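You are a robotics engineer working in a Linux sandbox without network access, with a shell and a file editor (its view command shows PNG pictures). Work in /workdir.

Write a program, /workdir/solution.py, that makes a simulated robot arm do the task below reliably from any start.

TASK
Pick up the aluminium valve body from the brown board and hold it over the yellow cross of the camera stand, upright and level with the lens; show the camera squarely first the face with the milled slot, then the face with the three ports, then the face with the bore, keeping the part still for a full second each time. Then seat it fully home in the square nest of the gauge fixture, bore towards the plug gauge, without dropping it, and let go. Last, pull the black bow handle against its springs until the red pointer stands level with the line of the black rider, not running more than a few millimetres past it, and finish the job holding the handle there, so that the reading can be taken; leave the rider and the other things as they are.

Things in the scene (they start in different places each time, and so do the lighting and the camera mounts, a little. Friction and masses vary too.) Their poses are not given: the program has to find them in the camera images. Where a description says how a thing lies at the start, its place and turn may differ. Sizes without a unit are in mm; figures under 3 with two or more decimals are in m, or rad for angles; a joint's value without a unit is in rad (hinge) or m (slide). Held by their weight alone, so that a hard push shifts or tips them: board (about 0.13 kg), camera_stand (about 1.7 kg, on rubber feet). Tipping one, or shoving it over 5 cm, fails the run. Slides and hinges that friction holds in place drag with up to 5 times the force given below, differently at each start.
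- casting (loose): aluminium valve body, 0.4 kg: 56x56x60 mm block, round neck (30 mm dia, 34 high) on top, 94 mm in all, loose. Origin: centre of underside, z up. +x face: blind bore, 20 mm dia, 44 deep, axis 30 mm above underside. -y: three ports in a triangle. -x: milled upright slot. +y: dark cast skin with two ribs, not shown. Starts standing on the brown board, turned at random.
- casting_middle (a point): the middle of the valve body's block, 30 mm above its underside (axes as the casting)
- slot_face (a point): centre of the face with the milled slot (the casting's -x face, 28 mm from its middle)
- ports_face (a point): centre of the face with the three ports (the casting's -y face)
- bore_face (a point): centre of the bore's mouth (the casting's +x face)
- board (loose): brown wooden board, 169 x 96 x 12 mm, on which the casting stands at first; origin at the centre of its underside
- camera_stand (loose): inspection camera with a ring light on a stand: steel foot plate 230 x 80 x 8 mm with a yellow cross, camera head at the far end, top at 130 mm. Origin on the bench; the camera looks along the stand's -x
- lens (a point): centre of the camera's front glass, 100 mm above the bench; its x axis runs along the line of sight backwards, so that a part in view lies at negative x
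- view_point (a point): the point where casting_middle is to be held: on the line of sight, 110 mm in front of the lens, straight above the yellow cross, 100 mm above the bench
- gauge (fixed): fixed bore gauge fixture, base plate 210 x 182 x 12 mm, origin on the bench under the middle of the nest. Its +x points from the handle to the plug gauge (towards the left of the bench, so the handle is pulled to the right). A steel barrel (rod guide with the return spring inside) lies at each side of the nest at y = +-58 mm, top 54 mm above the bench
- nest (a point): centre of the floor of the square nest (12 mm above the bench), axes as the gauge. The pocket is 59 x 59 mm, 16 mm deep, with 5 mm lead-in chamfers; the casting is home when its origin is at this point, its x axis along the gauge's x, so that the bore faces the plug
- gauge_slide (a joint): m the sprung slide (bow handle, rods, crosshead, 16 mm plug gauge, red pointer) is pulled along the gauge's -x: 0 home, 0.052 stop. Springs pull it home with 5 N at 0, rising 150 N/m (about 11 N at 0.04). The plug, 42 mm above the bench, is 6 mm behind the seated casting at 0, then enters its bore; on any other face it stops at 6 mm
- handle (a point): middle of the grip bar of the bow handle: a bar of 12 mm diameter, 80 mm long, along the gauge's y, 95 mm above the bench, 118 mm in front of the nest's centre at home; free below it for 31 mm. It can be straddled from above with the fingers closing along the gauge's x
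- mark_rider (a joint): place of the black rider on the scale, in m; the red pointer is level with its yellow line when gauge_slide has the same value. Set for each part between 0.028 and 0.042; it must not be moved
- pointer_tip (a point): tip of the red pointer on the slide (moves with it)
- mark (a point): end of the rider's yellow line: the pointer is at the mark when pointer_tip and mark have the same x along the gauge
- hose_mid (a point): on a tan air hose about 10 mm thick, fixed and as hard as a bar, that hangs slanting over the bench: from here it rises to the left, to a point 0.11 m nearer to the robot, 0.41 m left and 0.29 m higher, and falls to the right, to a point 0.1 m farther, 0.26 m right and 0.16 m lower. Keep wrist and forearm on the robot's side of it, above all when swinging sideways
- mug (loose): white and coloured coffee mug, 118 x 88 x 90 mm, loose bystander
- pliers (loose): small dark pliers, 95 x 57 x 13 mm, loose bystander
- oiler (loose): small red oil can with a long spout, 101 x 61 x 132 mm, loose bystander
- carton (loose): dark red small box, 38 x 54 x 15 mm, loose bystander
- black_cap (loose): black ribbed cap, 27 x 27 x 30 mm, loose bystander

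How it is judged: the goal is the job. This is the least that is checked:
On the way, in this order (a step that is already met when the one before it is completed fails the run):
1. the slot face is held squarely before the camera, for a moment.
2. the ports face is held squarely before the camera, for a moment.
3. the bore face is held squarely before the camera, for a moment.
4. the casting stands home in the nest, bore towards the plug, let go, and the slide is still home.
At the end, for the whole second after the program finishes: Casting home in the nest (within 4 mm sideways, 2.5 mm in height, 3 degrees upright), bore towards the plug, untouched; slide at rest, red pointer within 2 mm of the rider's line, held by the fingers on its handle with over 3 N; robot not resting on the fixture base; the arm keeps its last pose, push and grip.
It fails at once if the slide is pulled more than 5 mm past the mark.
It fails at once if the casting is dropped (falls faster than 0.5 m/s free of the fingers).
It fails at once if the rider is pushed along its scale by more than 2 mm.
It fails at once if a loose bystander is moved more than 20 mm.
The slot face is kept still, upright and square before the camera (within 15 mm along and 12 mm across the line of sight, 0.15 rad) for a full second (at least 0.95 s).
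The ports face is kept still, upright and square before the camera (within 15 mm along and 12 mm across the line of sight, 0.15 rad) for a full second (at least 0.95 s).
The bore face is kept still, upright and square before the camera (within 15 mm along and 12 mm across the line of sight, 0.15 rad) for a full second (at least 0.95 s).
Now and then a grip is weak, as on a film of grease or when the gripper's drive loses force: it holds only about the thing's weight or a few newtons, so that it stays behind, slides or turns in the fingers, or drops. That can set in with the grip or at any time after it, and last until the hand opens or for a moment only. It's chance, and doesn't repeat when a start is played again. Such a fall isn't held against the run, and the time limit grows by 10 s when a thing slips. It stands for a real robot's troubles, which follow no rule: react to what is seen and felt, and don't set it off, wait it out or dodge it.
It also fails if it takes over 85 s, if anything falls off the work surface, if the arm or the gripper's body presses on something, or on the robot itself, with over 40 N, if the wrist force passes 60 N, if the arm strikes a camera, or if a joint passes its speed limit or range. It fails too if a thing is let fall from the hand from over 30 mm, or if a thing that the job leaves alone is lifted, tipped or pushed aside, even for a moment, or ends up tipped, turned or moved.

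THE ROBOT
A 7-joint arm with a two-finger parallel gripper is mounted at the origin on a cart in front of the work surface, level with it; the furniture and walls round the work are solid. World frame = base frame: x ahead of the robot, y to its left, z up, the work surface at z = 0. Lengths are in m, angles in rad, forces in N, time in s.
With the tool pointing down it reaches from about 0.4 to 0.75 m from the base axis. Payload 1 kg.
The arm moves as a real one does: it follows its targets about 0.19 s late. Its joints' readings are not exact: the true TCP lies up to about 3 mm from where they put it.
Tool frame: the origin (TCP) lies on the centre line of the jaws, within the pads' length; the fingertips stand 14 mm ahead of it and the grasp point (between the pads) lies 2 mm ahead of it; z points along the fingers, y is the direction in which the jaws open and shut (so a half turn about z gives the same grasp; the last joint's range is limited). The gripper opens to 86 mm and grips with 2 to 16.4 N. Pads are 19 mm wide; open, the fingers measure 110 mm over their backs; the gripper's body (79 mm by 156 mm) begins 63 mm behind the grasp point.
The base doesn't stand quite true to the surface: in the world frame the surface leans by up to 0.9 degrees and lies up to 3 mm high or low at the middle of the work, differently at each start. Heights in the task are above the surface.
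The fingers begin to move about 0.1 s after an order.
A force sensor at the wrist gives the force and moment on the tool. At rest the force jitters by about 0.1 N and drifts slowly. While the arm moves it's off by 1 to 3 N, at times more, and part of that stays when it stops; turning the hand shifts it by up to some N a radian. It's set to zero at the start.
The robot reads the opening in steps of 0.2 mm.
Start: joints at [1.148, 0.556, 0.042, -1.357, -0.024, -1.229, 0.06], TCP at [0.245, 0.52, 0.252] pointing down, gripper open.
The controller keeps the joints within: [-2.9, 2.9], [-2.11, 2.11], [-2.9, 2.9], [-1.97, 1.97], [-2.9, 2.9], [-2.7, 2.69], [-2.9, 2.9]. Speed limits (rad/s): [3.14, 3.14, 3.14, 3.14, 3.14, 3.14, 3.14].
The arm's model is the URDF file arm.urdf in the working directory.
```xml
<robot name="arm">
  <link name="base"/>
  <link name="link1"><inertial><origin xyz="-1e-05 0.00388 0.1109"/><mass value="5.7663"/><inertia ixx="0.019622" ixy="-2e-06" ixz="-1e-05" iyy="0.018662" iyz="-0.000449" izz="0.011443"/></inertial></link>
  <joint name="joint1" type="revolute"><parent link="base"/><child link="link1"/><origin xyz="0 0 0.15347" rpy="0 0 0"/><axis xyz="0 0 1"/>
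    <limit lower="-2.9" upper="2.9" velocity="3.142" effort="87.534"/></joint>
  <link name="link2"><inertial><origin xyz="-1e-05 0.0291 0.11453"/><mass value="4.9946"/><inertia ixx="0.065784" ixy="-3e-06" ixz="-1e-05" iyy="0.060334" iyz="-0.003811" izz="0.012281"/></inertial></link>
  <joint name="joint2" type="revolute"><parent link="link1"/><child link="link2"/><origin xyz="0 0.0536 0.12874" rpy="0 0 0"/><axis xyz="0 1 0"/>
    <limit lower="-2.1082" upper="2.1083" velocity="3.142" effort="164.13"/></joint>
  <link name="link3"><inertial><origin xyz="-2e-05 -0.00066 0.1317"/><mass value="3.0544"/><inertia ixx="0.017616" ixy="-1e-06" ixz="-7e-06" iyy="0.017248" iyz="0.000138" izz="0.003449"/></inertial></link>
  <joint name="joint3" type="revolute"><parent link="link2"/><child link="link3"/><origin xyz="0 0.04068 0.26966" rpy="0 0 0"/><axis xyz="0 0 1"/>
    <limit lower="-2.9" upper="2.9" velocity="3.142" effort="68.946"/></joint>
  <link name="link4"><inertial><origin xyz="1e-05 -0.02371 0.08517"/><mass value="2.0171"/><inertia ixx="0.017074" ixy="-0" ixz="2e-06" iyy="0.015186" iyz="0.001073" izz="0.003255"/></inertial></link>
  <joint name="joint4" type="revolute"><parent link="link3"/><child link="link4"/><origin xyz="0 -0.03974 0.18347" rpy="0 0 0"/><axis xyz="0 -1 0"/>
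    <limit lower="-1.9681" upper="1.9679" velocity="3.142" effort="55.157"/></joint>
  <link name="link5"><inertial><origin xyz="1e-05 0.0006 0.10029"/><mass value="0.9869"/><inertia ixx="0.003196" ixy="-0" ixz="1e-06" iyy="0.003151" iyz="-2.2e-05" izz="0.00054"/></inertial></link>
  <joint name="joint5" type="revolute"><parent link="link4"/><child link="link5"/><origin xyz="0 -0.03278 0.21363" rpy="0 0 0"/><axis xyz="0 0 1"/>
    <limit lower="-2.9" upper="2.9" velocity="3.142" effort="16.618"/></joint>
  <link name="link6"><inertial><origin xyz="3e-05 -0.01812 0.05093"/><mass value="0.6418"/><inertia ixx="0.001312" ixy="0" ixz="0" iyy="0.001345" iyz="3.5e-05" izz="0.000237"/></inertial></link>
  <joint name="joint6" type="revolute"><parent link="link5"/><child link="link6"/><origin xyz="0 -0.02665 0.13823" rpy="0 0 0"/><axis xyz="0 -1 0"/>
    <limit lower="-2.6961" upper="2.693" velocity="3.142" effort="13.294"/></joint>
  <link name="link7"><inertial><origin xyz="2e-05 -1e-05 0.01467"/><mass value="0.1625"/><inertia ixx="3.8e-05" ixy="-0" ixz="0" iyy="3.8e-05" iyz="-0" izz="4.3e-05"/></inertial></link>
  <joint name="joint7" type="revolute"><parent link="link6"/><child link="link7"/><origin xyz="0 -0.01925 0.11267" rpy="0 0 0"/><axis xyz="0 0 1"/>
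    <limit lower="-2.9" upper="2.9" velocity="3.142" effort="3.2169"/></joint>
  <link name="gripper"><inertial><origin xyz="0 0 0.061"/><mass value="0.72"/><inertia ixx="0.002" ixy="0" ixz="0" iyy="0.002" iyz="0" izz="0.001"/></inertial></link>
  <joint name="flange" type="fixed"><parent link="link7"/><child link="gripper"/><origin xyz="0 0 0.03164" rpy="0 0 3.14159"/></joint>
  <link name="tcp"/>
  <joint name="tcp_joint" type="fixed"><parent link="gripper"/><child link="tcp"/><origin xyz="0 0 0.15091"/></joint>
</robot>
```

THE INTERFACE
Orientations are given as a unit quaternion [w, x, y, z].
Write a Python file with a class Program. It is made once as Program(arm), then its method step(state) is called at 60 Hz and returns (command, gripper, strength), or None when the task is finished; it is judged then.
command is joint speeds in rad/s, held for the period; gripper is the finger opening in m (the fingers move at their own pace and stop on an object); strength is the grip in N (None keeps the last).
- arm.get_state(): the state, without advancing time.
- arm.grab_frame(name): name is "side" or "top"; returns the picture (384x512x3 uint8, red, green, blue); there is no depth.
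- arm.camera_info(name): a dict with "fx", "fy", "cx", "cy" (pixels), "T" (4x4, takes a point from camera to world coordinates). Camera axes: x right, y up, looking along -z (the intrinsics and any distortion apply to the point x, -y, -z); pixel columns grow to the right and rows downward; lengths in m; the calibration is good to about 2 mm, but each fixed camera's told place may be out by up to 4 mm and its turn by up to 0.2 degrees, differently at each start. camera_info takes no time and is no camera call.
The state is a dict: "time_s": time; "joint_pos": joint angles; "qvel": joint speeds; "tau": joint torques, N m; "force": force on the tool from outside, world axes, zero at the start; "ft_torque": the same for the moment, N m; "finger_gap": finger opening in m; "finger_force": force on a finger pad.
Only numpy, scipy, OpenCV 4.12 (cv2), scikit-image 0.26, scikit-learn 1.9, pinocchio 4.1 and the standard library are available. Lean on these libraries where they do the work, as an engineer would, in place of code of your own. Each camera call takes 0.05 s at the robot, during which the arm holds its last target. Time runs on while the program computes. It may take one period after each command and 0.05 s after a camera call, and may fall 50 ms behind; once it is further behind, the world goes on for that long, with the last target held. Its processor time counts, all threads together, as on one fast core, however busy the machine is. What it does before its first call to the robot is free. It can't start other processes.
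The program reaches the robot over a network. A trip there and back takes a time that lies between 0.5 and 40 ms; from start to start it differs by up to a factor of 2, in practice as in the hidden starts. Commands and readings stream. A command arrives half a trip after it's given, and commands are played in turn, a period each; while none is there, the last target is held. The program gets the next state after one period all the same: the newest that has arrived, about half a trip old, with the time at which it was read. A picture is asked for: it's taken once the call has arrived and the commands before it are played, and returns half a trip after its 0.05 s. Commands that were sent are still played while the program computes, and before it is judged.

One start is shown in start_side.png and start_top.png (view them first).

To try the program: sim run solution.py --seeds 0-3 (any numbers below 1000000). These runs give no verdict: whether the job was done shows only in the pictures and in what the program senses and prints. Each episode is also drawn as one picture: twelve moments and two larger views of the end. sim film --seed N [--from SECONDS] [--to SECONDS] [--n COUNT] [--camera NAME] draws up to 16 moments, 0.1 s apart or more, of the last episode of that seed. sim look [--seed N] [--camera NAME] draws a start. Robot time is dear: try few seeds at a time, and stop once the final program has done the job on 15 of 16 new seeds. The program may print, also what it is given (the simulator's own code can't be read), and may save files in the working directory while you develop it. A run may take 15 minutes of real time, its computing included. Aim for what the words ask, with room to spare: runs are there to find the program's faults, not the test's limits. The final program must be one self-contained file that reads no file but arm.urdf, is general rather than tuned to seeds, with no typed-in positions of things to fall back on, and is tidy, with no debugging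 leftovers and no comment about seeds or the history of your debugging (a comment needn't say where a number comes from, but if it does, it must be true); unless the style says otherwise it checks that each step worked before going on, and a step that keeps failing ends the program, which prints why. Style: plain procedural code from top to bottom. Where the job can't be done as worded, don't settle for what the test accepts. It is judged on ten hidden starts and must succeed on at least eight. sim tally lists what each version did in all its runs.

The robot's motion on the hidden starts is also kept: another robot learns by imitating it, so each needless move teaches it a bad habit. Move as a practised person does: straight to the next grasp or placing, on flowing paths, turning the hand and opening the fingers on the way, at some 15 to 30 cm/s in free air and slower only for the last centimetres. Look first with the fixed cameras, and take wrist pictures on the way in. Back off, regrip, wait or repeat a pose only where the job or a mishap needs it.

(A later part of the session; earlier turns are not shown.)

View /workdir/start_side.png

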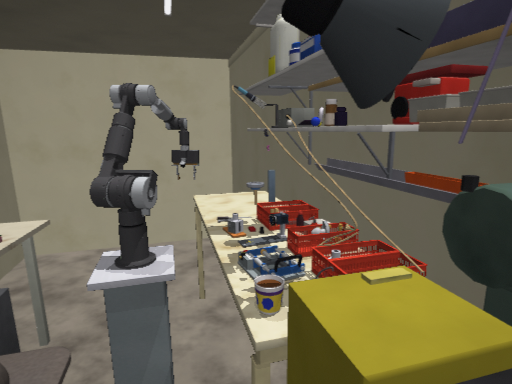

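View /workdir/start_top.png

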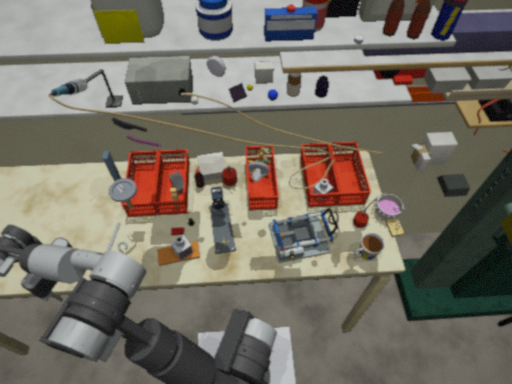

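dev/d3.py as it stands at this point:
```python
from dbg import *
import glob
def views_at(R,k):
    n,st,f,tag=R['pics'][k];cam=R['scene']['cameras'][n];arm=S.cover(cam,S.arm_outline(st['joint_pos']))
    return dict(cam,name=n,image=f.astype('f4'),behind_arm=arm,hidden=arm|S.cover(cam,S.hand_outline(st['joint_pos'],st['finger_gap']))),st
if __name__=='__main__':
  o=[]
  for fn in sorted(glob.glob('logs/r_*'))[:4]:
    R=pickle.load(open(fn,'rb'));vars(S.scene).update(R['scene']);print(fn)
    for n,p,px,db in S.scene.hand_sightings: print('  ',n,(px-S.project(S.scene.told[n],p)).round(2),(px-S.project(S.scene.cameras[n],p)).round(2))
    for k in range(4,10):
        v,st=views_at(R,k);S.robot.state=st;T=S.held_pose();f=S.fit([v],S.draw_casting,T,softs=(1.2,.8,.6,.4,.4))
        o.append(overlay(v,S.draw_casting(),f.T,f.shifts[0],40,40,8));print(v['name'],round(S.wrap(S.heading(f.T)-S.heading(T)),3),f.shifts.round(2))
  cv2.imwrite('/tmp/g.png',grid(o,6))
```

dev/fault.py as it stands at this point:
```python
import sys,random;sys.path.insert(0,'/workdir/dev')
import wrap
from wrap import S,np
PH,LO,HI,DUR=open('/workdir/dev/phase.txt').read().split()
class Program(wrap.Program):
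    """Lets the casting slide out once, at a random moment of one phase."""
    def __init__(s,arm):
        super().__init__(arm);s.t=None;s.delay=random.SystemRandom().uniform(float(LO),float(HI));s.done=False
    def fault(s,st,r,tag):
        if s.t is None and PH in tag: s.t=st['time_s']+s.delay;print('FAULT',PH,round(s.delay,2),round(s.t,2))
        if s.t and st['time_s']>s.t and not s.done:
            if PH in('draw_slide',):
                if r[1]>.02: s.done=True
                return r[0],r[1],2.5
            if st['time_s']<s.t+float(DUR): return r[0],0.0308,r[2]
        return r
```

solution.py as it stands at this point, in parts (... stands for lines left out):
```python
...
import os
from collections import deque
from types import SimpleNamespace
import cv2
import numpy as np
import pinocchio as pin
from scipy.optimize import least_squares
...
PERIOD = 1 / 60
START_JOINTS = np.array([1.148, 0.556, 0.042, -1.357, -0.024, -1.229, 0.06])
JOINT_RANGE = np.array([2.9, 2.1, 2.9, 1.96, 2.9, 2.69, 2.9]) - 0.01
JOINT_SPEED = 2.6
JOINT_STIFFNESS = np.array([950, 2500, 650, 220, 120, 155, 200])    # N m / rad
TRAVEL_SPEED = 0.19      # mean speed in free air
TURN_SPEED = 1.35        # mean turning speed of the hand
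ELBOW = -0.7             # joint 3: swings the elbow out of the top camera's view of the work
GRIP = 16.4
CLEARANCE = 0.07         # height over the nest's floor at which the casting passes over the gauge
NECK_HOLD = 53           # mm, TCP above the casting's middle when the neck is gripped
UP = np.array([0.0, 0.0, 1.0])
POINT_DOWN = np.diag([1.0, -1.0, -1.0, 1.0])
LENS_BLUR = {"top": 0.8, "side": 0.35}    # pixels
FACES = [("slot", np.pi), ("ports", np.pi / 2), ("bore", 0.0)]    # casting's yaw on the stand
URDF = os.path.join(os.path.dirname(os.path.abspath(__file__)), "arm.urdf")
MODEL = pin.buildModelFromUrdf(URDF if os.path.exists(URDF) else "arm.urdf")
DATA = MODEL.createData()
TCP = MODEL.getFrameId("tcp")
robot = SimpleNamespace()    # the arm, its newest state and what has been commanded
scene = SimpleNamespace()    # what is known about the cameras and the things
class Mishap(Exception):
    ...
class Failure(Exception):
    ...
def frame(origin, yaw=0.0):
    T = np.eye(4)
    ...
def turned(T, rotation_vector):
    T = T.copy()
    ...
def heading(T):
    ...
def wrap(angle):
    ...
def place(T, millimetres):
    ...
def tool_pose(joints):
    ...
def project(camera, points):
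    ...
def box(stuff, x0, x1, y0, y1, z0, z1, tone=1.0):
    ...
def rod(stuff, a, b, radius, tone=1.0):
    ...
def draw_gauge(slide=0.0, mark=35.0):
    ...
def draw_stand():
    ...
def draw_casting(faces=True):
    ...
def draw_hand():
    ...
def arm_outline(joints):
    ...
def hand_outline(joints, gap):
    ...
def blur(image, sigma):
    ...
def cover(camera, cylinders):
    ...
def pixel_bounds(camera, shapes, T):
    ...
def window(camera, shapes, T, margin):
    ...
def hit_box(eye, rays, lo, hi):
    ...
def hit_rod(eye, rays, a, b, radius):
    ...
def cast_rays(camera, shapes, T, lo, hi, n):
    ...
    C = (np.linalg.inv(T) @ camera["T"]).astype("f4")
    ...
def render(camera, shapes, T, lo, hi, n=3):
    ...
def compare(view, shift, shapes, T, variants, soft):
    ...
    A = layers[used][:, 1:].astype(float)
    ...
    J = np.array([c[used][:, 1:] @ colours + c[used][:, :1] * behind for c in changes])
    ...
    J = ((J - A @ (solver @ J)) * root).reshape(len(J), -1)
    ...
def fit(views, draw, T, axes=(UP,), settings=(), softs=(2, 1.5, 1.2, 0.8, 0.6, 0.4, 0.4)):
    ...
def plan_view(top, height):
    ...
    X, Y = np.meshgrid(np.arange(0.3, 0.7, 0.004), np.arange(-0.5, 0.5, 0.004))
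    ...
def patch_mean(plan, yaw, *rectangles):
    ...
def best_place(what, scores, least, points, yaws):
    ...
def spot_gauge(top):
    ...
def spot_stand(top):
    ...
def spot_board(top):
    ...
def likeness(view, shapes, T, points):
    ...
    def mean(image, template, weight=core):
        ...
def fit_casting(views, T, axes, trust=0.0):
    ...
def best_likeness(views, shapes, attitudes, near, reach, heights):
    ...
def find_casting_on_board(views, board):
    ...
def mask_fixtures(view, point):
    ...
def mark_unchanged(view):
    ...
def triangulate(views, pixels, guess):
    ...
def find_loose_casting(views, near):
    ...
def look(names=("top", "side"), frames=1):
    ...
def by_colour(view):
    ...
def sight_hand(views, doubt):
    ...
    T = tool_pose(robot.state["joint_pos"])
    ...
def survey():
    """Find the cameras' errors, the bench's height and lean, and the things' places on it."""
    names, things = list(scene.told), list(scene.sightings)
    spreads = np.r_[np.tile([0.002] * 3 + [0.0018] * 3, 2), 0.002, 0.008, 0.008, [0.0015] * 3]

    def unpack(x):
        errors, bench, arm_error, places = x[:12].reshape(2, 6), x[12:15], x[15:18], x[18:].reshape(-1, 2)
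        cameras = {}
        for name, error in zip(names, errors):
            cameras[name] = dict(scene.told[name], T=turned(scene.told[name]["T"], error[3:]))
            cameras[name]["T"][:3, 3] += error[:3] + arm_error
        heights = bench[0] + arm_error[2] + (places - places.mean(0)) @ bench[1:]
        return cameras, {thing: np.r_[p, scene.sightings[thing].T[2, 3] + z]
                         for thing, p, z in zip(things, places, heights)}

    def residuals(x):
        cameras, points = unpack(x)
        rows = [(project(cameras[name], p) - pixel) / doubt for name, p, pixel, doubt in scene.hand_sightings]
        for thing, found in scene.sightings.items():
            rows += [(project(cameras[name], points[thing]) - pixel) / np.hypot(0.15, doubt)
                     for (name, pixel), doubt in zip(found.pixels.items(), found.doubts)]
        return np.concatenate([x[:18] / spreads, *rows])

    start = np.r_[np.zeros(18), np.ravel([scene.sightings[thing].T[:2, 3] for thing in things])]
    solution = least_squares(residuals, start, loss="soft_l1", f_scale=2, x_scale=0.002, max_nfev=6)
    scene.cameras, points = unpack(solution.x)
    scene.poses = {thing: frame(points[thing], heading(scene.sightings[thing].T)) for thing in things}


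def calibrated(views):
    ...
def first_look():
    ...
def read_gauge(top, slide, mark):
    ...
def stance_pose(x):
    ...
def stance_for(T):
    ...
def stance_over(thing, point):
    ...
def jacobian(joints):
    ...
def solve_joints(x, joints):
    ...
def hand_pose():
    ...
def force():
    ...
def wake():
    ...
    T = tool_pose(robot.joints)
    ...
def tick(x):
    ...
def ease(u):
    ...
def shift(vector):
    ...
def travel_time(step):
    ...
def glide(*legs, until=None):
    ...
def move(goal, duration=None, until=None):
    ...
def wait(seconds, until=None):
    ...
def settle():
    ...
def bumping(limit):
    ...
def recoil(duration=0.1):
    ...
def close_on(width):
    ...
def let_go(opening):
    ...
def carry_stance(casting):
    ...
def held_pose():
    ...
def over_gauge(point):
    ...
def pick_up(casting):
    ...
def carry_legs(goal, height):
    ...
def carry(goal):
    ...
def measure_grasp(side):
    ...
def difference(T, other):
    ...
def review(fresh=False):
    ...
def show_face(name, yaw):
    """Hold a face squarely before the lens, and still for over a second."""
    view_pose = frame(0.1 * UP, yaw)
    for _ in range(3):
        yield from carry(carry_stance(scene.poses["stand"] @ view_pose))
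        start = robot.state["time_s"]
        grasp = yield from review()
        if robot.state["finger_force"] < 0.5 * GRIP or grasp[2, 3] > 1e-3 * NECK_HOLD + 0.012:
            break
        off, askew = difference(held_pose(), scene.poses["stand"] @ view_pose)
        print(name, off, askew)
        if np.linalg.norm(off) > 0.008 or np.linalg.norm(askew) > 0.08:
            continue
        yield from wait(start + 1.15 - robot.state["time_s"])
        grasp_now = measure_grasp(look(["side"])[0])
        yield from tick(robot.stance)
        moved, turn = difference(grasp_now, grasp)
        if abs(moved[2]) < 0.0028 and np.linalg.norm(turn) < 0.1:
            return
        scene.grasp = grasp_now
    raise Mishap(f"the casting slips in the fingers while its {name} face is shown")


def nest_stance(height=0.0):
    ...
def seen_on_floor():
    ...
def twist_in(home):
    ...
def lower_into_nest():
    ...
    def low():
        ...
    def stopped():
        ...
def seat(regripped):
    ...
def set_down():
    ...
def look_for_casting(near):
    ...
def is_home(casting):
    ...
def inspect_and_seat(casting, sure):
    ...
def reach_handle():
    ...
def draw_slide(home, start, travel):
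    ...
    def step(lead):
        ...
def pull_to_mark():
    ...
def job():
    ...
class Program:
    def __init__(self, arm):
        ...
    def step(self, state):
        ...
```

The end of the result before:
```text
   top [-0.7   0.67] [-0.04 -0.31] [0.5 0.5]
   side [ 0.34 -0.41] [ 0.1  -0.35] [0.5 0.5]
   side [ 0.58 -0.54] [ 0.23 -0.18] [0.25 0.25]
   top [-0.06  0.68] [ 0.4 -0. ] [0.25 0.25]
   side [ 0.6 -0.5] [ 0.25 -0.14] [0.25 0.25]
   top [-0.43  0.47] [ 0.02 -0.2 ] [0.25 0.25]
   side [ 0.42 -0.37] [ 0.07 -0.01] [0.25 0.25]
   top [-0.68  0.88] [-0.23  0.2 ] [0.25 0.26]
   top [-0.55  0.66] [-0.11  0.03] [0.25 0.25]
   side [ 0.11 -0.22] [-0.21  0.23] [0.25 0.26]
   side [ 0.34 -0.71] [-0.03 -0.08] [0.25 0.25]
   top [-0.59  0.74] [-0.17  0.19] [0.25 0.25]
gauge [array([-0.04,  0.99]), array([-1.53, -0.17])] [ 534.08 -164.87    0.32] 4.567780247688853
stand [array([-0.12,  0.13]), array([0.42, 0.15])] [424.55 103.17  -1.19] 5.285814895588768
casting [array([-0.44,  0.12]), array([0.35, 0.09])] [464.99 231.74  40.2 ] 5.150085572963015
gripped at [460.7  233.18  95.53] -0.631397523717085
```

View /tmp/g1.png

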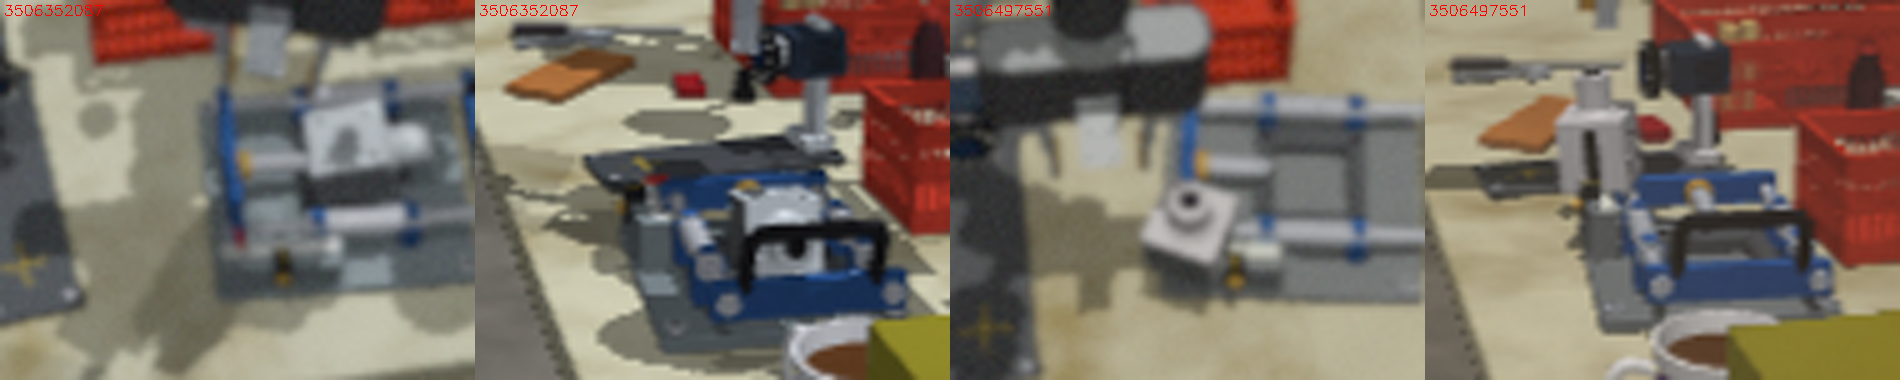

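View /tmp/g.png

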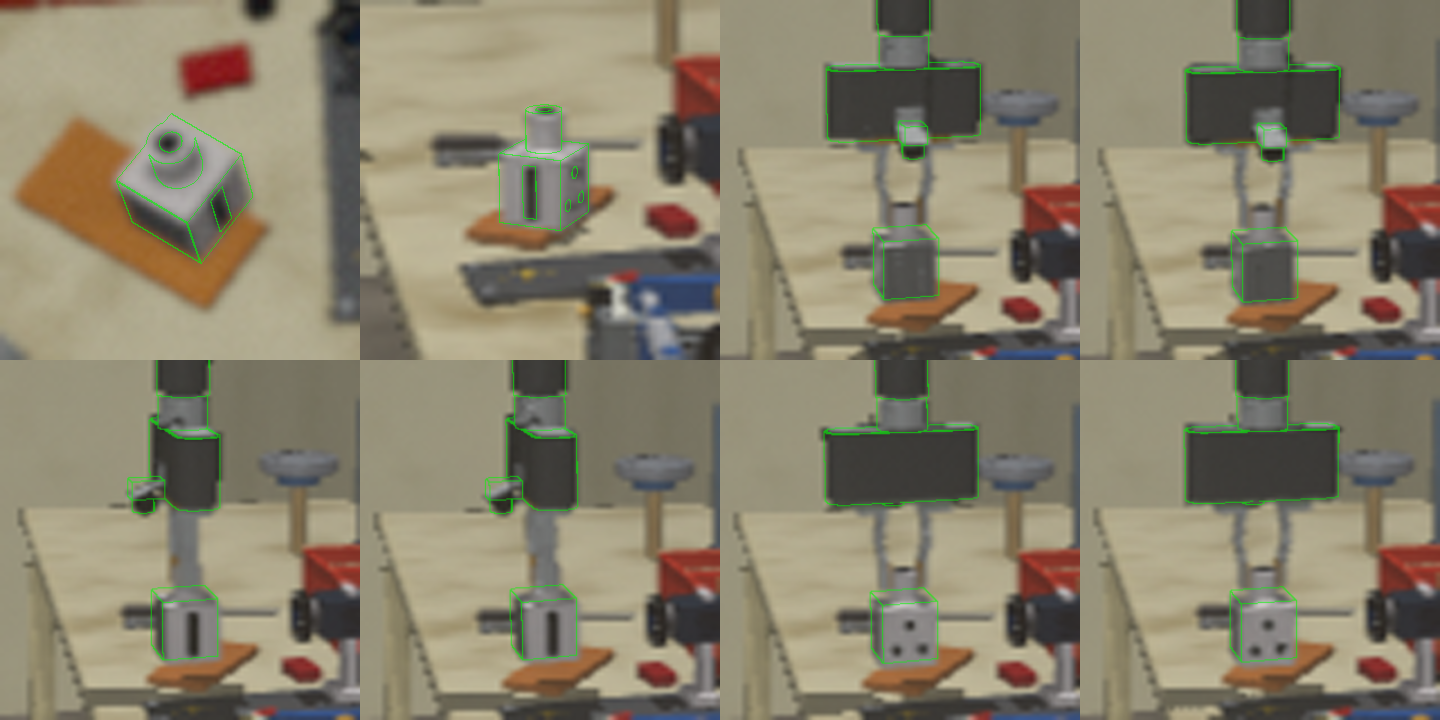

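```bash
cd /workdir && export OMP_NUM_THREADS=1 OPENBLAS_NUM_THREADS=1 && cat > dev/d9.py <<'E'
from d3 import *
import time,scipy.optimize as so
np.set_printoptions(precision=1,suppress=True,linewidth=200)
for fn in sorted(glob.glob('logs/r_*')):
    R=pickle.load(open(fn,'rb'));vars(S.scene).update(R['scene']);H=R['scene']['hand_sightings'];row=[fn[-14:-4]]
    for n in (2,8):
        S.scene.hand_sightings=H[:n]
        if hasattr(S.scene,'solution'): del S.scene.solution
        S.least_squares=so.least_squares;t=time.time();S.survey();t=time.time()-t;A={k:v[:3,3] for k,v in S.scene.poses.items()}
        S.least_squares=lambda *a,**k:so.least_squares(*a,**dict(k,max_nfev=200));S.survey()
        row+=[np.array([1e3*np.linalg.norm(A[k]-S.scene.poses[k][:3,3]) for k in A]),'%.0fms'%(1e3*t)]
    print(*row,'res',np.array([np.abs([f.pixels[n]-S.project(S.scene.cameras[n],S.scene.poses[t][:3,3]) for n in f.pixels]).max() for t,f in S.scene.sightings.items()]),'start off',np.array([1e3*np.linalg.norm((f.T-S.scene.poses[t])[:2,3]) for t,f in S.scene.sightings.items()]))
E
python dev/d9.py
```

```text
1415404655 [2.4 3.2 5.8] 14ms [3.  2.8 4.2] 18ms res [0.  0.  0.1] start off [9.  4.2 1.7]
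1415404910 [0.5 0.2 0.1] 14ms [0.2 0.1 0.1] 18ms res [0.  0.  0.1] start off [2.7 3.9 1.5]
1415406140 [1.8 1.8 1.8] 11ms [0.1 0.  0. ] 17ms res [0.  0.1 0.1] start off [4.6 4.7 2.4]
1415437904 [4.8 3.5 5.5] 10ms [3.8 2.1 4.4] 14ms res [0.1 0.2 0.1] start off [6.8 1.5 4.5]
1647024384 [5.4 6.  8.3] 11ms [1.6 3.4 5.8] 18ms res [0.1 0.  0.2] start off [7.8 3.3 6. ]
1688495564 [0.2 0.2 0.2] 14ms [0.1 0.1 0.1] 22ms res [0.  0.1 0.1] start off [6.5 6.3 2.3]
1932300955 [1.3 1.5 2. ] 14ms [0.7 0.2 0.5] 22ms res [0.1 0.3 0.3] start off [2.3 3.1 2.5]
1932301871 [1.5 1.5 1.5] 16ms [0.8 0.4 0.4] 21ms res [0.  0.1 0.1] start off [4.2 3.4 3.5]
1932317024 [0.9 0.8 1.7] 13ms [0.9 0.5 1.8] 18ms res [0.  0.1 0.1] start off [2.2 0.5 4. ]
1932421535 [0.1 0.  0.1] 17ms [0.4 0.9 0.4] 21ms res [0.  0.1 0.1] start off [5.1 5.  0.8]
1982449629 [6.  8.5 7.9] 8ms [1.8 3.3 3.7] 13ms res [0.1 0.2 0.1] start off [4.1 6.7 6. ]
1982696688 [1.8 2.4 3. ] 13ms [0.1 0.1 0.3] 17ms res [0.1 0.2 0.2] start off [2.2 1.1 4.1]
1989213707 [3.  3.5 2.9] 10ms [0.4 0.3 0.1] 21ms res [0.1 0.1 0. ] start off [6.9 9.6 2. ]
2003265598 [1.7 1.4 1. ] 13ms [1.  0.4 1.1] 18ms res [0.1 0.1 0.1] start off [1.5 1.4 2.8]
2092894862 [1.4 1.7 2.3] 14ms [0.2 0.  0.1] 22ms res [0.  0.2 0.2] start off [3.  0.5 4.1]
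2092897615 [4.5 4.3 5. ] 13ms [1.1 2.2 1.4] 14ms res [0.  0.1 0.1] start off [5.3 6.5 1.1]
2092919691 [2.7 2.  3.5] 13ms [0.9 0.2 1.5] 17ms res [0.  0.  0.2] start off [4.1 1.6 1.8]
2092933074 [0.4 0.2 0.5] 13ms [0.4 0.5 0.8] 21ms res [0.1 0.3 0.2] start off [6.8 3.4 2. ]
2137264836 [1.7 2.1 2.5] 13ms [2.1 0.6 0.9] 14ms res [0.  0.1 0.1] start off [8.2 5.6 2.2]
2146109017 [0.9 1.  1.6] 16ms [0.1 0.1 0.2] 22ms res [0.1 0.3 0.2] start off [1.5 2.7 2.8]
2151898096 [0.5 1.4 0.7] 14ms [0.8 0.9 1.7] 18ms res [0.  0.1 0.1] start off [4.1 3.6 1.4]
2155499296 [0.8 0.7 2.5] 13ms [1.7 0.8 2.1] 18ms res [0.1 0.1 0.1] start off [4.4 5.7 2.5]
2423351448 [0. 0. 0.] 20ms [0.1 0.3 1.9] 18ms res [0.1 0.1 0.1] start off [5.2 5.1 4. ]
2423359102 [1.  0.5 0.9] 14ms [0.8 0.6 0.7] 18ms res [0.1 0.2 0.1] start off [6.3 4.5 3.7]
2423444329 [6.3 5.7 5.1] 11ms [1.8 0.9 0.7] 18ms res [0.1 0.1 0.1] start off [8.  2.8 3.6]
3090366885 [0.4 0.4 0.5] 14ms [1.1 0.4 1.5] 18ms res [0.  0.1 0.1] start off [3.5 0.1 4.1]
3132097902 [0.7 0.9 3.7] 10ms [0.9 0.9 1. ] 18ms res [0.1 0.2 0.2] start off [0.9 1.8 4.5]
3195196419 [1.  1.2 2.3] 13ms [0.5 1.2 0.8] 18ms res [0.1 0.4 0.2] start off [5.2 5.7 1.9]
3195211290 [4.7 6.6 3.1] 10ms [4.5 7.  3.1] 13ms res [0.1 0.1 0.2] start off [6.7 9.8 2.6]
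3277437435 [1.  1.2 2.3] 14ms [0.4 1.2 0.9] 19ms res [0.1 0.4 0.2] start off [5.1 5.6 1.7]
3277778409 [2.5 2.  2.5] 13ms [0.5 0.2 0.4] 18ms res [0.  0.1 0.1] start off [6.1 6.8 2.9]
3331875081 [2.7 2.  3.5] 13ms [1.1 0.3 2.2] 17ms res [0.  0.  0.2] start off [4.  1.7 1.6]
3331884440 [4.5 4.3 5. ] 13ms [0.7 0.5 0.6] 18ms res [0.  0.1 0.1] start off [5.5 7.  1.3]
3331918156 [0.4 0.2 0.5] 13ms [0.5 0.6 0.8] 21ms res [0.1 0.3 0.2] start off [7.  3.6 2.2]
3331955319 [1.4 1.7 2.3] 13ms [0.1 0.  0. ] 23ms res [0.1 0.2 0.2] start off [3.3 0.9 3.8]
3506307788 [0.4 0.6 0.7] 14ms [0.2 0.6 0.9] 18ms res [0.1 0.  0.1] start off [3.3 3.1 6.1]
3506352087 [1.7 0.6 0.8] 13ms [0.3 0.3 0.8] 17ms res [0.1 0.  0.2] start off [6.  5.8 1.5]
3506497551 [8.9 5.8 6.6] 10ms [7.6 3.7 4.8] 10ms res [0.1 0.2 0.1] start off [17.3  5.8  7.8]
```

```bash
cd /workdir && export OMP_NUM_THREADS=1 OPENBLAS_NUM_THREADS=1 && python - <<'E'
s=open('solution.py').read()
s=s.replace("""    solution = least_squares(residuals, start, loss="soft_l1", f_scale=2, x_scale=0.002, max_nfev=6)
""","""    plain = least_squares(residuals, start, ftol=0.01)
    solution = least_squares(residuals, plain.x, loss="soft_l1", f_scale=2, ftol=0.001)
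""")
open('solution.py','w').write(s)
s=open('dev/d9.py').read()
s=s.replace("max_nfev=200","ftol=1e-10")
open('dev/d9.py','w').write(s)
E
python dev/d9.py | cut -c1-90; cat dev/syst.py | head -40
```

```text
1415404655 [0. 0. 0.] 16ms [0. 0. 0.] 20ms res [0.  0.  0.1] start off [9.  4.2 1.7]
1415404910 [0. 0. 0.] 15ms [0. 0. 0.] 20ms res [0.  0.  0.1] start off [2.7 3.9 1.5]
1415406140 [0. 0. 0.] 14ms [0. 0. 0.] 23ms res [0.  0.1 0.1] start off [4.6 4.7 2.4]
1415437904 [0. 0. 0.] 15ms [0. 0. 0.] 20ms res [0.1 0.2 0.1] start off [6.8 1.5 4.5]
1647024384 [0. 0. 0.] 15ms [0. 0. 0.] 19ms res [0.1 0.  0.2] start off [7.8 3.3 6. ]
1688495564 [0. 0. 0.] 15ms [0. 0. 0.] 24ms res [0.  0.1 0.1] start off [6.5 6.3 2.3]
1932300955 [0. 0. 0.] 17ms [0. 0. 0.] 23ms res [0.1 0.3 0.3] start off [2.3 3.1 2.5]
1932301871 [0. 0. 0.] 15ms [0. 0. 0.] 24ms res [0.  0.1 0.1] start off [4.2 3.4 3.5]
1932317024 [0. 0. 0.] 18ms [0. 0. 0.] 24ms res [0.  0.1 0.1] start off [2.2 0.5 4. ]
1932421535 [0. 0. 0.] 18ms [0. 0. 0.] 24ms res [0.  0.1 0.1] start off [5.1 5.  0.8]
1982449629 [0. 0. 0.] 18ms [0. 0. 0.] 25ms res [0.1 0.2 0.1] start off [4.1 6.7 6. ]
1982696688 [0. 0. 0.] 15ms [0. 0. 0.] 24ms res [0.1 0.2 0.2] start off [2.2 1.1 4.1]
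1989213707 [0. 0. 0.] 18ms [0. 0. 0.] 23ms res [0.1 0.1 0. ] start off [6.9 9.6 2. ]
2003265598 [0. 0. 0.] 15ms [0. 0. 0.] 20ms res [0.1 0.1 0.1] start off [1.5 1.4 2.8]
2092894862 [0. 0. 0.] 18ms [0. 0. 0.] 25ms res [0.  0.2 0.2] start off [3.  0.5 4.1]
2092897615 [0. 0. 0.] 18ms [0. 0. 0.] 19ms res [0.  0.1 0.1] start off [5.3 6.5 1.1]
2092919691 [0. 0. 0.] 14ms [0. 0. 0.] 23ms res [0.  0.  0.2] start off [4.1 1.6 1.8]
2092933074 [0. 0. 0.] 17ms [0. 0. 0.] 23ms res [0.1 0.3 0.2] start off [6.8 3.4 2. ]
2137264836 [0. 0. 0.] 17ms [0. 0. 0.] 23ms res [0.  0.1 0.1] start off [8.2 5.6 2.2]
2146109017 [0. 0. 0.] 17ms [0. 0. 0.] 23ms res [0.1 0.3 0.2] start off [1.5 2.7 2.8]
2151898096 [0. 0. 0.] 15ms [0. 0. 0.] 19ms res [0.  0.1 0.1] start off [4.1 3.6 1.4]
2155499296 [0. 0. 0.] 18ms [0. 0. 0.] 23ms res [0.1 0.1 0.1] start off [4.4 5.7 2.5]
2423351448 [0. 0. 0.] 15ms [0. 0. 0.] 23ms res [0.1 0.1 0.1] start off [5.2 5.1 4. ]
2423359102 [0. 0. 0.] 18ms [0. 0. 0.] 24ms res [0.1 0.2 0.1] start off [6.3 4.5 3.7]
2423444329 [0. 0. 0.] 18ms [0. 0. 0.] 20ms res [0.1 0.1 0.1] start off [8.  2.8 3.6]
3090366885 [0. 0. 0.] 15ms [0. 0. 0.] 24ms res [0.  0.1 0.1] start off [3.5 0.1 4.1]
3132097902 [0. 0. 0.] 18ms [0. 0. 0.] 25ms res [0.1 0.2 0.2] start off [0.9 1.8 4.5]
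3195196419 [0. 0. 0.] 18ms [0. 0. 0.] 24ms res [0.1 0.4 0.2] start off [5.2 5.7 1.9]
3195211290 [0. 0. 0.] 18ms [0. 0. 0.] 24ms res [0.1 0.1 0.2] start off [6.7 9.8 2.6]
3277437435 [0. 0. 0.] 18ms [0. 0. 0.] 24ms res [0.1 0.4 0.2] start off [5.1 5.6 1.7]
3277778409 [0. 0. 0.] 15ms [0. 0. 0.] 24ms res [0.  0.1 0.1] start off [6.1 6.8 2.9]
3331875081 [0. 0. 0.] 16ms [0. 0. 0.] 25ms res [0.  0.  0.2] start off [4.  1.7 1.6]
3331884440 [0. 0. 0.] 18ms [0. 0. 0.] 24ms res [0.  0.1 0.1] start off [5.5 7.  1.3]
3331918156 [0. 0. 0.] 18ms [0. 0. 0.] 24ms res [0.1 0.3 0.2] start off [7.  3.6 2.2]
3331955319 [0. 0. 0.] 18ms [0. 0. 0.] 24ms res [0.1 0.2 0.2] start off [3.3 0.9 3.8]
3506307788 [0. 0. 0.] 15ms [0. 0. 0.] 25ms res [0.1 0.  0.1] start off [3.3 3.1 6.1]
3506352087 [0. 0. 0.] 15ms [0. 0. 0.] 25ms res [0.1 0.  0.2] start off [6.  5.8 1.5]
3506497551 [0. 0. 0.] 19ms [0. 0. 0.] 20ms res [0.1 0.2 0.1] start off [17.3  5.8  7.8]
from mod2 import *
from common import back
D=[load(i) for i in range(24)]
h,fh=pickle.load(open('data/hand.pkl','rb'));g,fg=pickle.load(open('data/gauge2.pkl','rb'));c,fc,s,fs=pickle.load(open('data/cs.pkl','rb'))
def rays(d,f,off=(0,0,0)):
    p=place(f['T'],off);return [project(d[n+'_info'],p)+x for n,x in zip(('top','side'),f['shifts'])],p
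def tri(d,px):
    r=least_squares(lambda p:np.r_[project(d['top_info'],p)-px[0],project(d['side_info'],p)-px[1]],[.5,0,0]);return r.x,r.fun
for name,F,off in(('gauge',fg,(0,0,40)),('stand',fs,(50,0,20)),('cast',fc,(0,0,0)),('hand',fh,(0,0,-100))):
    o=[]
    for d,f in zip(D,F):
        px,p=rays(d,f,off);x,r=tri(d,px);o.append(np.r_[1e3*(x-p),r])
    o=np.array(o);print(name,o.mean(0).round(2),o.std(0).round(2))
d=load(1);t=lambda p:np.array(p)/4+[20,60]-.375;s=lambda p:(np.array(p)-[0,640])/4+[90,65]-.375
for n,a,b in(('dish',(433,522),(645,1136)),('post',(360,378),(710,1085)),('crate',(690,560),(718,1262))): print(n,[x.round(3) for x in tri(d,[t(a),s(b)])])
```

```bash
cd /workdir && export OMP_NUM_THREADS=1 OPENBLAS_NUM_THREADS=1 && cat > dev/d10.py <<'E'
from d3 import *
np.set_printoptions(precision=1,suppress=True,linewidth=200)
rows=[]
for fn in sorted(glob.glob('logs/r_*')):
    R=pickle.load(open(fn,'rb'));vars(S.scene).update(R['scene']);H=R['scene']['hand_sightings'];L=R['log']
    if any('look_for' in l['tag'] for l in L): continue
    S.scene.hand_sightings=H[:2];S.survey();P0=S.scene.poses;S.scene.hand_sightings=H;S.survey();P=S.scene.poses;G=P['gauge']
    loc=lambda l:1e3*(S.tool_pose(l['joint_pos'])[:3,3]-G[:3,3])@G[:3,:3]
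    h=[l for l in L if 'pull' in l['tag'] and 'close_on/wait' in l['tag'] and l['finger_force']>10]
    s=[l for l in L if 'seat' in l['tag'] and 'let_go' in l['tag']]
    if not h or not s: continue
    l=[l for l in L if 'pick_up' in l['tag'] and 'close_on/wait' in l['tag']][-1];T=S.tool_pose(l['joint_pos']);g=1e3*(np.linalg.inv(T)@P['casting'])[:3,3];g0=1e3*(np.linalg.inv(T)@P0['casting'])[:3,3]
    Ts=S.tool_pose(s[0]['joint_pos']);c=1e3*(S.place(Ts,(g[0],0,g[2]))-G[:3,3])@G[:3,:3]-[0,0,42]
    row=np.r_[1e3*(P0['casting']-P['casting'])[:3,3],g[1],loc(h[0])[0]+118,c];rows.append(row);print(fn[-14:-4],row)
print('first-final casting xyz | jaw offset | handle x | seated xyz');print(np.mean(rows,0),np.std(rows,0))
E
python dev/d10.py
```

```text
1415404655 [-0.5 -1.1 -0.9 -0.7 -0.6 -0.8 -0.6  1.3]
1415404910 [-0.9 -2.2  1.1 -3.1 -0.1  0.9 -0.5  0.4]
1415406140 [-1.3 -0.7  0.2  0.1 -1.1 -1.6 -1.5  1.2]
1415437904 [-0.9 -0.7  1.4  2.  -0.3  1.2 -1.5 -0.2]
1647024384 [-1.3 -1.2 -0.4  2.3  0.5 -0.6 -0.   1.4]
1932300955 [-0.9 -1.4  1.3 -0.3 -0.3  0.8 -3.8  0.5]
1932301871 [-1.1 -3.1  1.  -2.8 -0.7  1.  -2.1  8. ]
1932421535 [-2.4 -1.7  2.1 -2.6 -1.8 -1.1  0.5  2.8]
1982449629 [-1.9 -1.1  1.3 -0.4 -0.5  0.1  2.3  3.5]
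1982696688 [-2.1 -1.3  1.4 -0.3 -1.2 -0.2 -0.6  1.9]
1989213707 [-1.7 -2.3  3.  -3.8  0.6  1.1 -0.5  1.4]
2003265598 [-3.1 -2.1  2.1 -2.4 -0.9 -1.5 -0.5  3.3]
2423351448 [-1.5 -3.8  1.6 -1.4 -1.7 -1.3 -0.9  1.7]
2423359102 [-1.6 -1.9  1.  -2.1  0.5  0.  -0.3  1.7]
2423444329 [-1.9 -1.9 -0.6  0.7 -1.8 -0.1 -2.5 -0.6]
3090366885 [ 0.1 -3.  -0.5 -2.2 -0.7 -1.3 -0.2  0.8]
3132097902 [-0.8 -0.3  1.4  1.2 -2.3 -1.3 -0.7 -2.8]
3195196419 [-2.3 -0.5  1.8 -0.1 -0.1 -0.8 -0.3 -0.4]
3195211290 [-2.2 -0.6 -0.8 -0.6 -2.1  0.4 -0.6 -5.2]
3277437435 [-2.1 -0.4  1.7  0.  -0.  -0.8 -0.3 -0.3]
3277778409 [-3.3 -2.5  1.6 -3.1  0.4 -0.6 -1.2  0. ]
first-final casting xyz | jaw offset | handle x | seated xyz
[-1.6 -1.6  1.  -0.9 -0.7 -0.3 -0.7  1. ] [0.8 0.9 1.1 1.7 0.9 0.9 1.1 2.5]
```

```bash
cd /workdir && export OMP_NUM_THREADS=1 OPENBLAS_NUM_THREADS=1 && cat >> dev/fault.py <<'E'
_f=Program.fault
def fault(s,st,r,tag):
    r=_f(s,st,r,tag)
    if float(DUR)<0 and s.t and s.t<st['time_s']<s.t-float(DUR): return r[0],r[1],2.0
    return r
Program.fault=fault
E
echo "seat/lower_into_nest 0.3 1.5 -0.13" > dev/phase.txt;  sim run dev/fault.py --seeds 30-33 | grep -v  -e '^    \(slot\|ports\|bore\)'
```

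```text
seed 30: ran (25.54 s, 1.2 s of it while the program computed)
  peaks (forces smoothed over 0.04 s; joint_speed as a share of its limit): {'wrist_N': 11.12, 'joint_speed': 0.82}
  printed:
    log 3638183079
      grasp [1.3817 0.     0.7499] [ 0.     -0.      0.0334] [5.23 5.55 5.8  6.01]
      grasp [1.5199 0.     0.8921] [ 0.     -0.0001 -0.0155] [5.38 5.67 5.86 6.05]
      grasp [0.3835 0.     0.1409] [-0.0001  0.0196  0.0411] [5.43 6.16 5.94 5.98]
      grasp [-0.2903  0.      0.8727] [ 0.0001  0.0172 -0.0019] [5.36 6.19 5.89 5.94]
      grasp [0.2504 0.     0.6236] [0.0001 0.0099 0.0051] [5.28 5.89 5.81 5.56]
      grasp [-1.5794  0.     -0.6199] [ 0.0002 -0.0215 -0.0925] [5.31 5.92 5.87 5.6 ]
      grasp [ 0.2905  0.     -0.1929] [-0.0016  0.0001  0.0732] [5.32 5.91 5.9  5.62]
      grasp [0.1014 0.     0.2724] [-0.0008  0.0001  0.0367] [5.3  5.86 5.97 5.57]
    FAULT seat/lower_into_nest 1.47 16.15
    seat True [ 0.0009 -0.0004  0.0013] [ 1.1706 -1.0551  0.3211] -3.9294697703687764
    mark 0.03614347318690416 drawn 0.03679954814470933 seen -0.000311261873151949 [-1.0634 10.9166  2.1988]
    END t=22.8 drift [-0.0114 -0.0252 -0.0638] left -0.20 gap 0.011596 16.406237483024597
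seed 31: ran (22.78 s, 1.02 s of it while the program computed)
  peaks (forces smoothed over 0.04 s; joint_speed as a share of its limit): {'wrist_N': 23.7, 'joint_speed': 0.78}
  printed:
    log 3638344966
      grasp [0.2333 0.     1.8629] [0.     0.     0.0312] [5.95 6.37 6.52 6.47]
      grasp [ 0.2495  0.     -0.207 ] [0.     0.0001 0.0421] [5.94 6.26 6.41 6.44]
      grasp [ 0.5554  0.     -1.1557] [-0.0003 -0.0233  0.0211] [5.95 6.34 6.41 6.46]
      grasp [-0.2289  0.     -0.7213] [-0.0001 -0.0084 -0.009 ] [5.98 6.36 6.35 6.41]
      grasp [ 0.3767  0.     -1.6946] [0.     0.     0.0346] [6.16 6.44 6.65 6.46]
      grasp [-0.1005  0.     -0.9393] [ 0.0001  0.     -0.0307] [6.08 6.57 6.68 6.5 ]
    FAULT seat/lower_into_nest 1.24 14.0
    seat True [0.     0.     0.0192] [-2.097   1.136  10.1638] -5.304134818374153
      grasp [-0.9607  0.     17.5814] [-0.0001 -0.0399 -0.0375] [6.46 7.18 6.72 6.62]
    floor [-0.0007  0.0002  0.0016]
    mark 0.03166917018596306 drawn 0.032193295019698566 seen 0.0005455995592677212 [2.7174 9.2138 3.8032]
    END t=20.1 drift [-0.0069 -0.0528 -0.0285] left 0.18 gap 0.011596 16.400765776634216
seed 32: ran (19.76 s, 2.4 s of it while the program computed)
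  peaks (forces smoothed over 0.04 s; joint_speed as a share of its limit): {'wrist_N': 6.41, 'joint_speed': 0.82}
  printed:
    log 3638274348
      grasp [0.2922 0.     1.077 ] [ 0.     -0.     -0.0039] [5.56 5.99 6.12 6.31]
      grasp [0.3221 0.     0.2735] [ 0.     -0.     -0.0043] [5.75 6.13 6.29 6.49]
      grasp [1.1612 0.     1.1096] [-0.0002  0.0337  0.0069] [5.65 6.23 6.14 6.17]
      grasp [0.2604 0.     0.2826] [ 0.0003  0.0443 -0.0088] [5.7  6.23 6.07 6.12]
      grasp [-0.0845  0.      0.2151] [ 0.     -0.0001 -0.0165] [5.64 6.17 6.21 5.97]
      grasp [-0.1167  0.      0.0364] [-0.     -0.      0.0014] [5.78 6.3  6.35 6.07]
    FAULT seat/lower_into_nest 1.31 13.87
    At 14.0 s the grip gave way; looking for the casting.
      cand [ 0.5169 -0.2472  0.0528] [0. 0. 1.] -1.664589034481818 0.9514597832599163
      cand [ 0.5422 -0.2529  0.0289] [-0.1709 -0.0941  0.9808] 0.9235316877784046 0.6932236124196658
      cand [ 0.5164 -0.2481  0.0542] [-0.0803 -0.9967 -0.0133] -0.9802844638394244 1.6820510669765856
    Stopped: the casting lies on its side.
    END t=17.1 drift [-0.1511 -0.0322 -0.5789] left 2.30 gap 0.055973 0.0
seed 33: ran (22.92 s, 1.15 s of it while the program computed)
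  peaks (forces smoothed over 0.04 s; joint_speed as a share of its limit): {'wrist_N': 20.52, 'joint_speed': 0.83}
  printed:
    log 3638264203
      grasp [-0.0016  0.      0.8006] [-0.     -0.      0.0577] [4.91 5.28 5.47 5.68]
      grasp [ 0.0144  0.     -0.2882] [0.     0.0001 0.0473] [4.92 5.3  5.5  5.69]
      grasp [0.612  0.     0.1986] [0.0001 0.0149 0.0222] [4.87 5.64 5.44 5.49]
      grasp [ 0.2998  0.     -0.2263] [-0.0001 -0.0127  0.0072] [4.94 5.7  5.5  5.55]
      grasp [-0.0364  0.      0.8886] [ 0.     -0.     -0.0014] [4.86 5.51 5.73 5.19]
      grasp [-0.0726  0.     -0.0643] [-0.      0.     -0.0236] [4.93 5.61 5.78 5.24]
    FAULT seat/lower_into_nest 0.93 13.27
    seat True [ 0.0003 -0.0012  0.0083] [-1.8141  1.8008 10.4343] -4.324307769945717
      grasp [-0.8632  0.      7.4749] [0.0001 0.0035 0.0336] [5.54 6.19 6.06 6.16]
    floor [ 0.0004 -0.002   0.0008]
    mark 0.038920126439882546 drawn 0.039468875285943554 seen -0.00030428049675246174 [-1.3361 11.3474  4.6079]
    END t=20.2 drift [ 0.0149 -0.0134  0.0162] left -0.36 gap 0.011596 16.400368362665176
seed 30 drawn, picture: /workdir/pics/film_107_30.png
seed 31 drawn, picture: /workdir/pics/film_107_31.png
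seed 32 drawn, picture: /workdir/pics/film_107_32.png
seed 33 drawn, picture: /workdir/pics/film_107_33.png
4 run
```

```bash
cd /workdir && export OMP_NUM_THREADS=1 OPENBLAS_NUM_THREADS=1 && python - <<'E'
s=open('solution.py').read()
s=s.replace("""        grasp_now = measure_grasp(look(["side"])[0])
        yield from tick(robot.stance)
        moved, turn = difference(grasp_now, grasp)
        if abs(moved[2]) < 0.0028 and np.linalg.norm(turn) < 0.1:
            return
        scene.grasp = grasp_now
""","""        slid = measure_grasp(look(["side"])[0])[2, 3] - grasp[2, 3]
        yield from tick(robot.stance)
        if slid < 0.0028:
            return
        scene.grasp[2, 3] = grasp[2, 3] + slid
""")
open('solution.py','w').write(s)
E
cat >> dev/fault.py <<'E'
_g=Program.fault
def fault2(s,st,r,tag):
    if float(DUR)>1:
        if s.t is None and PH in tag: s.t=st['time_s']+s.delay;print('FAULT',PH,round(s.t,2))
        if s.t and st['time_s']>s.t and r[1]>.04: s.done=True
        return (r[0],r[1],float(DUR)) if s.t and st['time_s']>s.t and not s.done else r
    return _g(s,st,r,tag)
Program.fault=fault2
E
echo "show_face 0.5 6 3.5" > dev/phase.txt;  sim run dev/fault.py --seeds 34-36 | grep -v  -e '^    \(slot\|ports\|bore\)'; echo "show_face 0.4 1.2 0.2" > dev/phase.txt;  sim run dev/fault.py --seeds 37-38 | grep -v  -e '^    \(slot\|ports\|bore\)'
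```

```text
seed 34: ran (30.61 s, 1.54 s of it while the program computed)
  peaks (forces smoothed over 0.04 s; joint_speed as a share of its limit): {'wrist_N': 20.88, 'joint_speed': 0.81}
  printed:
    log 3717141796
    FAULT show_face 5.3
      grasp [ 0.3895  0.     -0.1241] [-0.     0.     0.026] [5.18 5.49 5.6  5.77]
    At 6.1 s the casting slips in the fingers while its slot face is shown; looking for the casting.
      cand [0.4492 0.0755 0.0365] [0. 0. 1.] -3.1057749559627337 2.0548736488865162
      grasp [ 0.4889  0.     -0.0862] [-0.     0.     0.031] [5.14 5.51 5.64 5.76]
      grasp [0.305  0.     0.1857] [-0.      0.     -0.0107] [5.15 5.54 5.67 5.78]
      grasp [1.2969 0.     0.8935] [ 0.0007  0.0356 -0.0187] [5.46 5.94 5.88 5.93]
      grasp [0.795  0.     0.5054] [0.0001 0.0227 0.0013] [5.48 5.97 5.89 5.93]
      grasp [-0.0507  0.      0.5327] [ 0.      0.0001 -0.0317] [5.18 5.75 5.73 5.47]
      grasp [-0.0898  0.      0.2595] [ 0.     -0.     -0.0012] [5.05 5.6  5.71 5.38]
    seat True [ 0.0003 -0.0003  0.0003] [ 0.6996  0.4473 -0.8811] -5.161863883857656
    mark 0.039758689817871874 drawn 0.04036096285512457 seen 0.0009882981030514416 [-3.2151 11.2394  4.4575]
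    END t=27.9 drift [ 0.0128  0.0208 -0.015 ] left 1.09 gap 0.011596 16.402932107448578
seed 35: ran (28.96 s, 4.57 s of it while the program computed)
  peaks (forces smoothed over 0.04 s; joint_speed as a share of its limit): {'wrist_N': 20.45, 'joint_speed': 0.81}
  printed:
    log 3717136127
    FAULT show_face 5.63
      grasp [ 0.209  0.    -0.357] [-0.      0.     -0.0044] [5.25 5.56 5.76 6.01]
    At 6.0 s the casting slips in the fingers while its slot face is shown; looking for the casting.
      cand [0.4549 0.0725 0.0388] [0. 0. 1.] 2.9594627726024307 1.6635273434772353
      cand [0.4552 0.0827 0.039 ] [ 0.0227 -0.186   0.9823] 3.0614594686298764 1.3071645505859424
      cand [0.4541 0.0736 0.0392] [ 0.0942  0.9951 -0.0293] 2.0053822960781265 1.497870931933245
      grasp [ 0.193   0.     -1.0571] [ 0.      0.     -0.0273] [5.42 5.77 5.94 6.2 ]
      grasp [ 0.1766  0.     -0.3348] [ 0.      0.     -0.0204] [5.31 5.67 5.86 6.06]
      grasp [7.8245 0.     1.6444] [ 0.0062  0.075  -0.0828] [5.38 6.52 6.06 6.54]
    At 17.7 s the grip gave way; looking for the casting.
      cand [0.3388 0.0795 0.049 ] [0. 0. 1.] 2.6992517960505222 0.7542494675774631
      cand [0.4985 0.2056 0.0438] [ 0.0596 -0.2945  0.9538] 2.901083184026196 1.4958898474794569
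      cand [0.3562 0.0841 0.0406] [-0.9974 -0.0726 -0.0029] 1.6621131015646067 0.766681437031965
    At 23.2 s the fingers missed; looking for the casting.
      cand [0.3674 0.0854 0.0249] [0. 0. 1.] -1.725673011474404 0.9406449935342645
      cand [0.5173 0.2424 0.0309] [ 0.1111 -0.283   0.9527] 3.0721320608071307 0.7970681743759611
      cand [0.3624 0.082  0.027 ] [-0.9991 -0.0373 -0.0192] 1.60698135018024 2.6905994333377183
    Stopped: the casting lies on its side.
    END t=26.2 drift [-0.1544  0.3386 -0.2212] left 7.04 gap 0.055973 0.0
seed 36: ran (31.49 s, 2.4 s of it while the program computed)
  peaks (forces smoothed over 0.04 s; joint_speed as a share of its limit): {'wrist_N': 19.62, 'joint_speed': 0.71}
  printed:
    log 3716925335
    FAULT show_face 7.16
      grasp [ 0.3041  0.     -2.0446] [ 0.     -0.0001  0.0421] [5.02 5.41 5.57 5.79]
      grasp [ 0.2598  0.     -0.7897] [0.     0.0002 0.0361] [5.11 5.56 5.7  5.91]
      grasp [1.6222 0.     0.568 ] [-0.0001  0.0209 -0.0588] [5.39 5.85 5.76 5.85]
    At 8.8 s the casting slips in the fingers while its ports face is shown; looking for the casting.
      cand [0.4324 0.0646 0.0384] [0. 0. 1.] 1.5367978212859887 1.9002846791201353
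      cand [0.4318 0.0698 0.0411] [ 0.0014 -0.1416  0.9899] 1.5734767214970293 1.8190237657467607
      cand [0.4323 0.0605 0.0375] [ 0.07    0.9898 -0.1239] -1.6468938605898795 1.2451335361466795
      grasp [-0.5118  0.     -0.3396] [ 0.0001 -0.0039 -0.0493] [5.35 5.84 5.79 5.85]
      grasp [ 0.191   0.     -0.2244] [-0.0001  0.015  -0.0274] [5.27 5.78 5.75 5.82]
      grasp [-0.0793  0.      0.1325] [-0.      0.     -0.0117] [5.24 5.83 5.98 5.5 ]
      grasp [ 0.0112  0.     -0.0379] [ 0.     -0.     -0.0008] [5.3  5.88 5.96 5.56]
    seat True [ 0.0009  0.0004 -0.0018] [0.8952 0.8039 0.0126] -4.04986873607565
    mark 0.029912158778504228 drawn 0.03053274172051406 seen 0.00022400878438726934 [ 1.7192 10.0275  1.5204]
    END t=28.8 drift [-0.0214 -0.0226 -0.0315] left 0.29 gap 0.011596 16.40446901321411
seed 34 drawn, picture: /workdir/pics/film_110_34.png
seed 35 drawn, picture: /workdir/pics/film_110_35.png
seed 36 drawn, picture: /workdir/pics/film_110_36.png
3 run
seed 37: ran (27.57 s, 1.29 s of it while the program computed)
  peaks (forces smoothed over 0.04 s; joint_speed as a share of its limit): {'wrist_N': 11.34, 'joint_speed': 0.78}
  printed:
    log 3776184133
    FAULT show_face 1.02 4.99
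    At 5.4 s the grip gave way; looking for the casting.
      cand [0.445  0.1565 0.0335] [0. 0. 1.] 2.690958425874844 2.3309589446611914
      grasp [0.3526 0.     0.2159] [ 0.      0.0001 -0.0203] [4.85 5.31 5.37 5.56]
      grasp [ 0.1514  0.     -0.0431] [0.     0.0001 0.0177] [4.81 5.3  5.44 5.59]
      grasp [0.7542 0.     0.6983] [0.0001 0.0112 0.0406] [4.74 5.39 5.18 5.26]
      grasp [0.0487 0.     0.5154] [ 0.      0.0109 -0.0022] [4.73 5.38 5.22 5.25]
      grasp [-0.0184  0.      0.7775] [-0.    -0.     0.007] [4.65 5.2  5.52 5.  ]
      grasp [0.0623 0.     0.0623] [ 0.     -0.0001  0.018 ] [4.66 5.23 5.51 4.98]
    seat True [-0.0001 -0.0009  0.0005] [0.4555 1.1081 0.7009] -3.5303113300849907
    mark 0.031310874952814045 drawn 0.031817560117618764 seen -0.0003844571482134249 [ 2.5607 10.5572  5.109 ]
    END t=24.9 drift [ 0.0436 -0.0165  0.0371] left -0.44 gap 0.011596 16.403403282165527
seed 38: ran (11.35 s, 2.12 s of it while the program computed)
  peaks (forces smoothed over 0.04 s; joint_speed as a share of its limit): {'wrist_N': 6.31, 'joint_speed': 0.7}
  printed:
    log 3776165907
    FAULT show_face 0.96 5.1
    At 5.5 s the grip gave way; looking for the casting.
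      cand [0.4457 0.145  0.0227] [0. 0. 1.] -2.7573337799533864 1.2685117589981165
      cand [0.4456 0.1482 0.0214] [-0.0874  0.0565  0.9946] -2.758058082012912 1.284694191902482
      cand [0.4448 0.1416 0.0247] [ 0.3913 -0.9202 -0.0033] -2.739435252404001 2.1750490253533603
    Stopped: the casting lies on its side.
    END t=8.7 drift [0.3223 0.1627 0.2138] left 2.76 gap 0.055973 0.0
seed 37 drawn, picture: /workdir/pics/film_112_37.png
seed 38 drawn, picture: /workdir/pics/film_112_38.png
2 run
```

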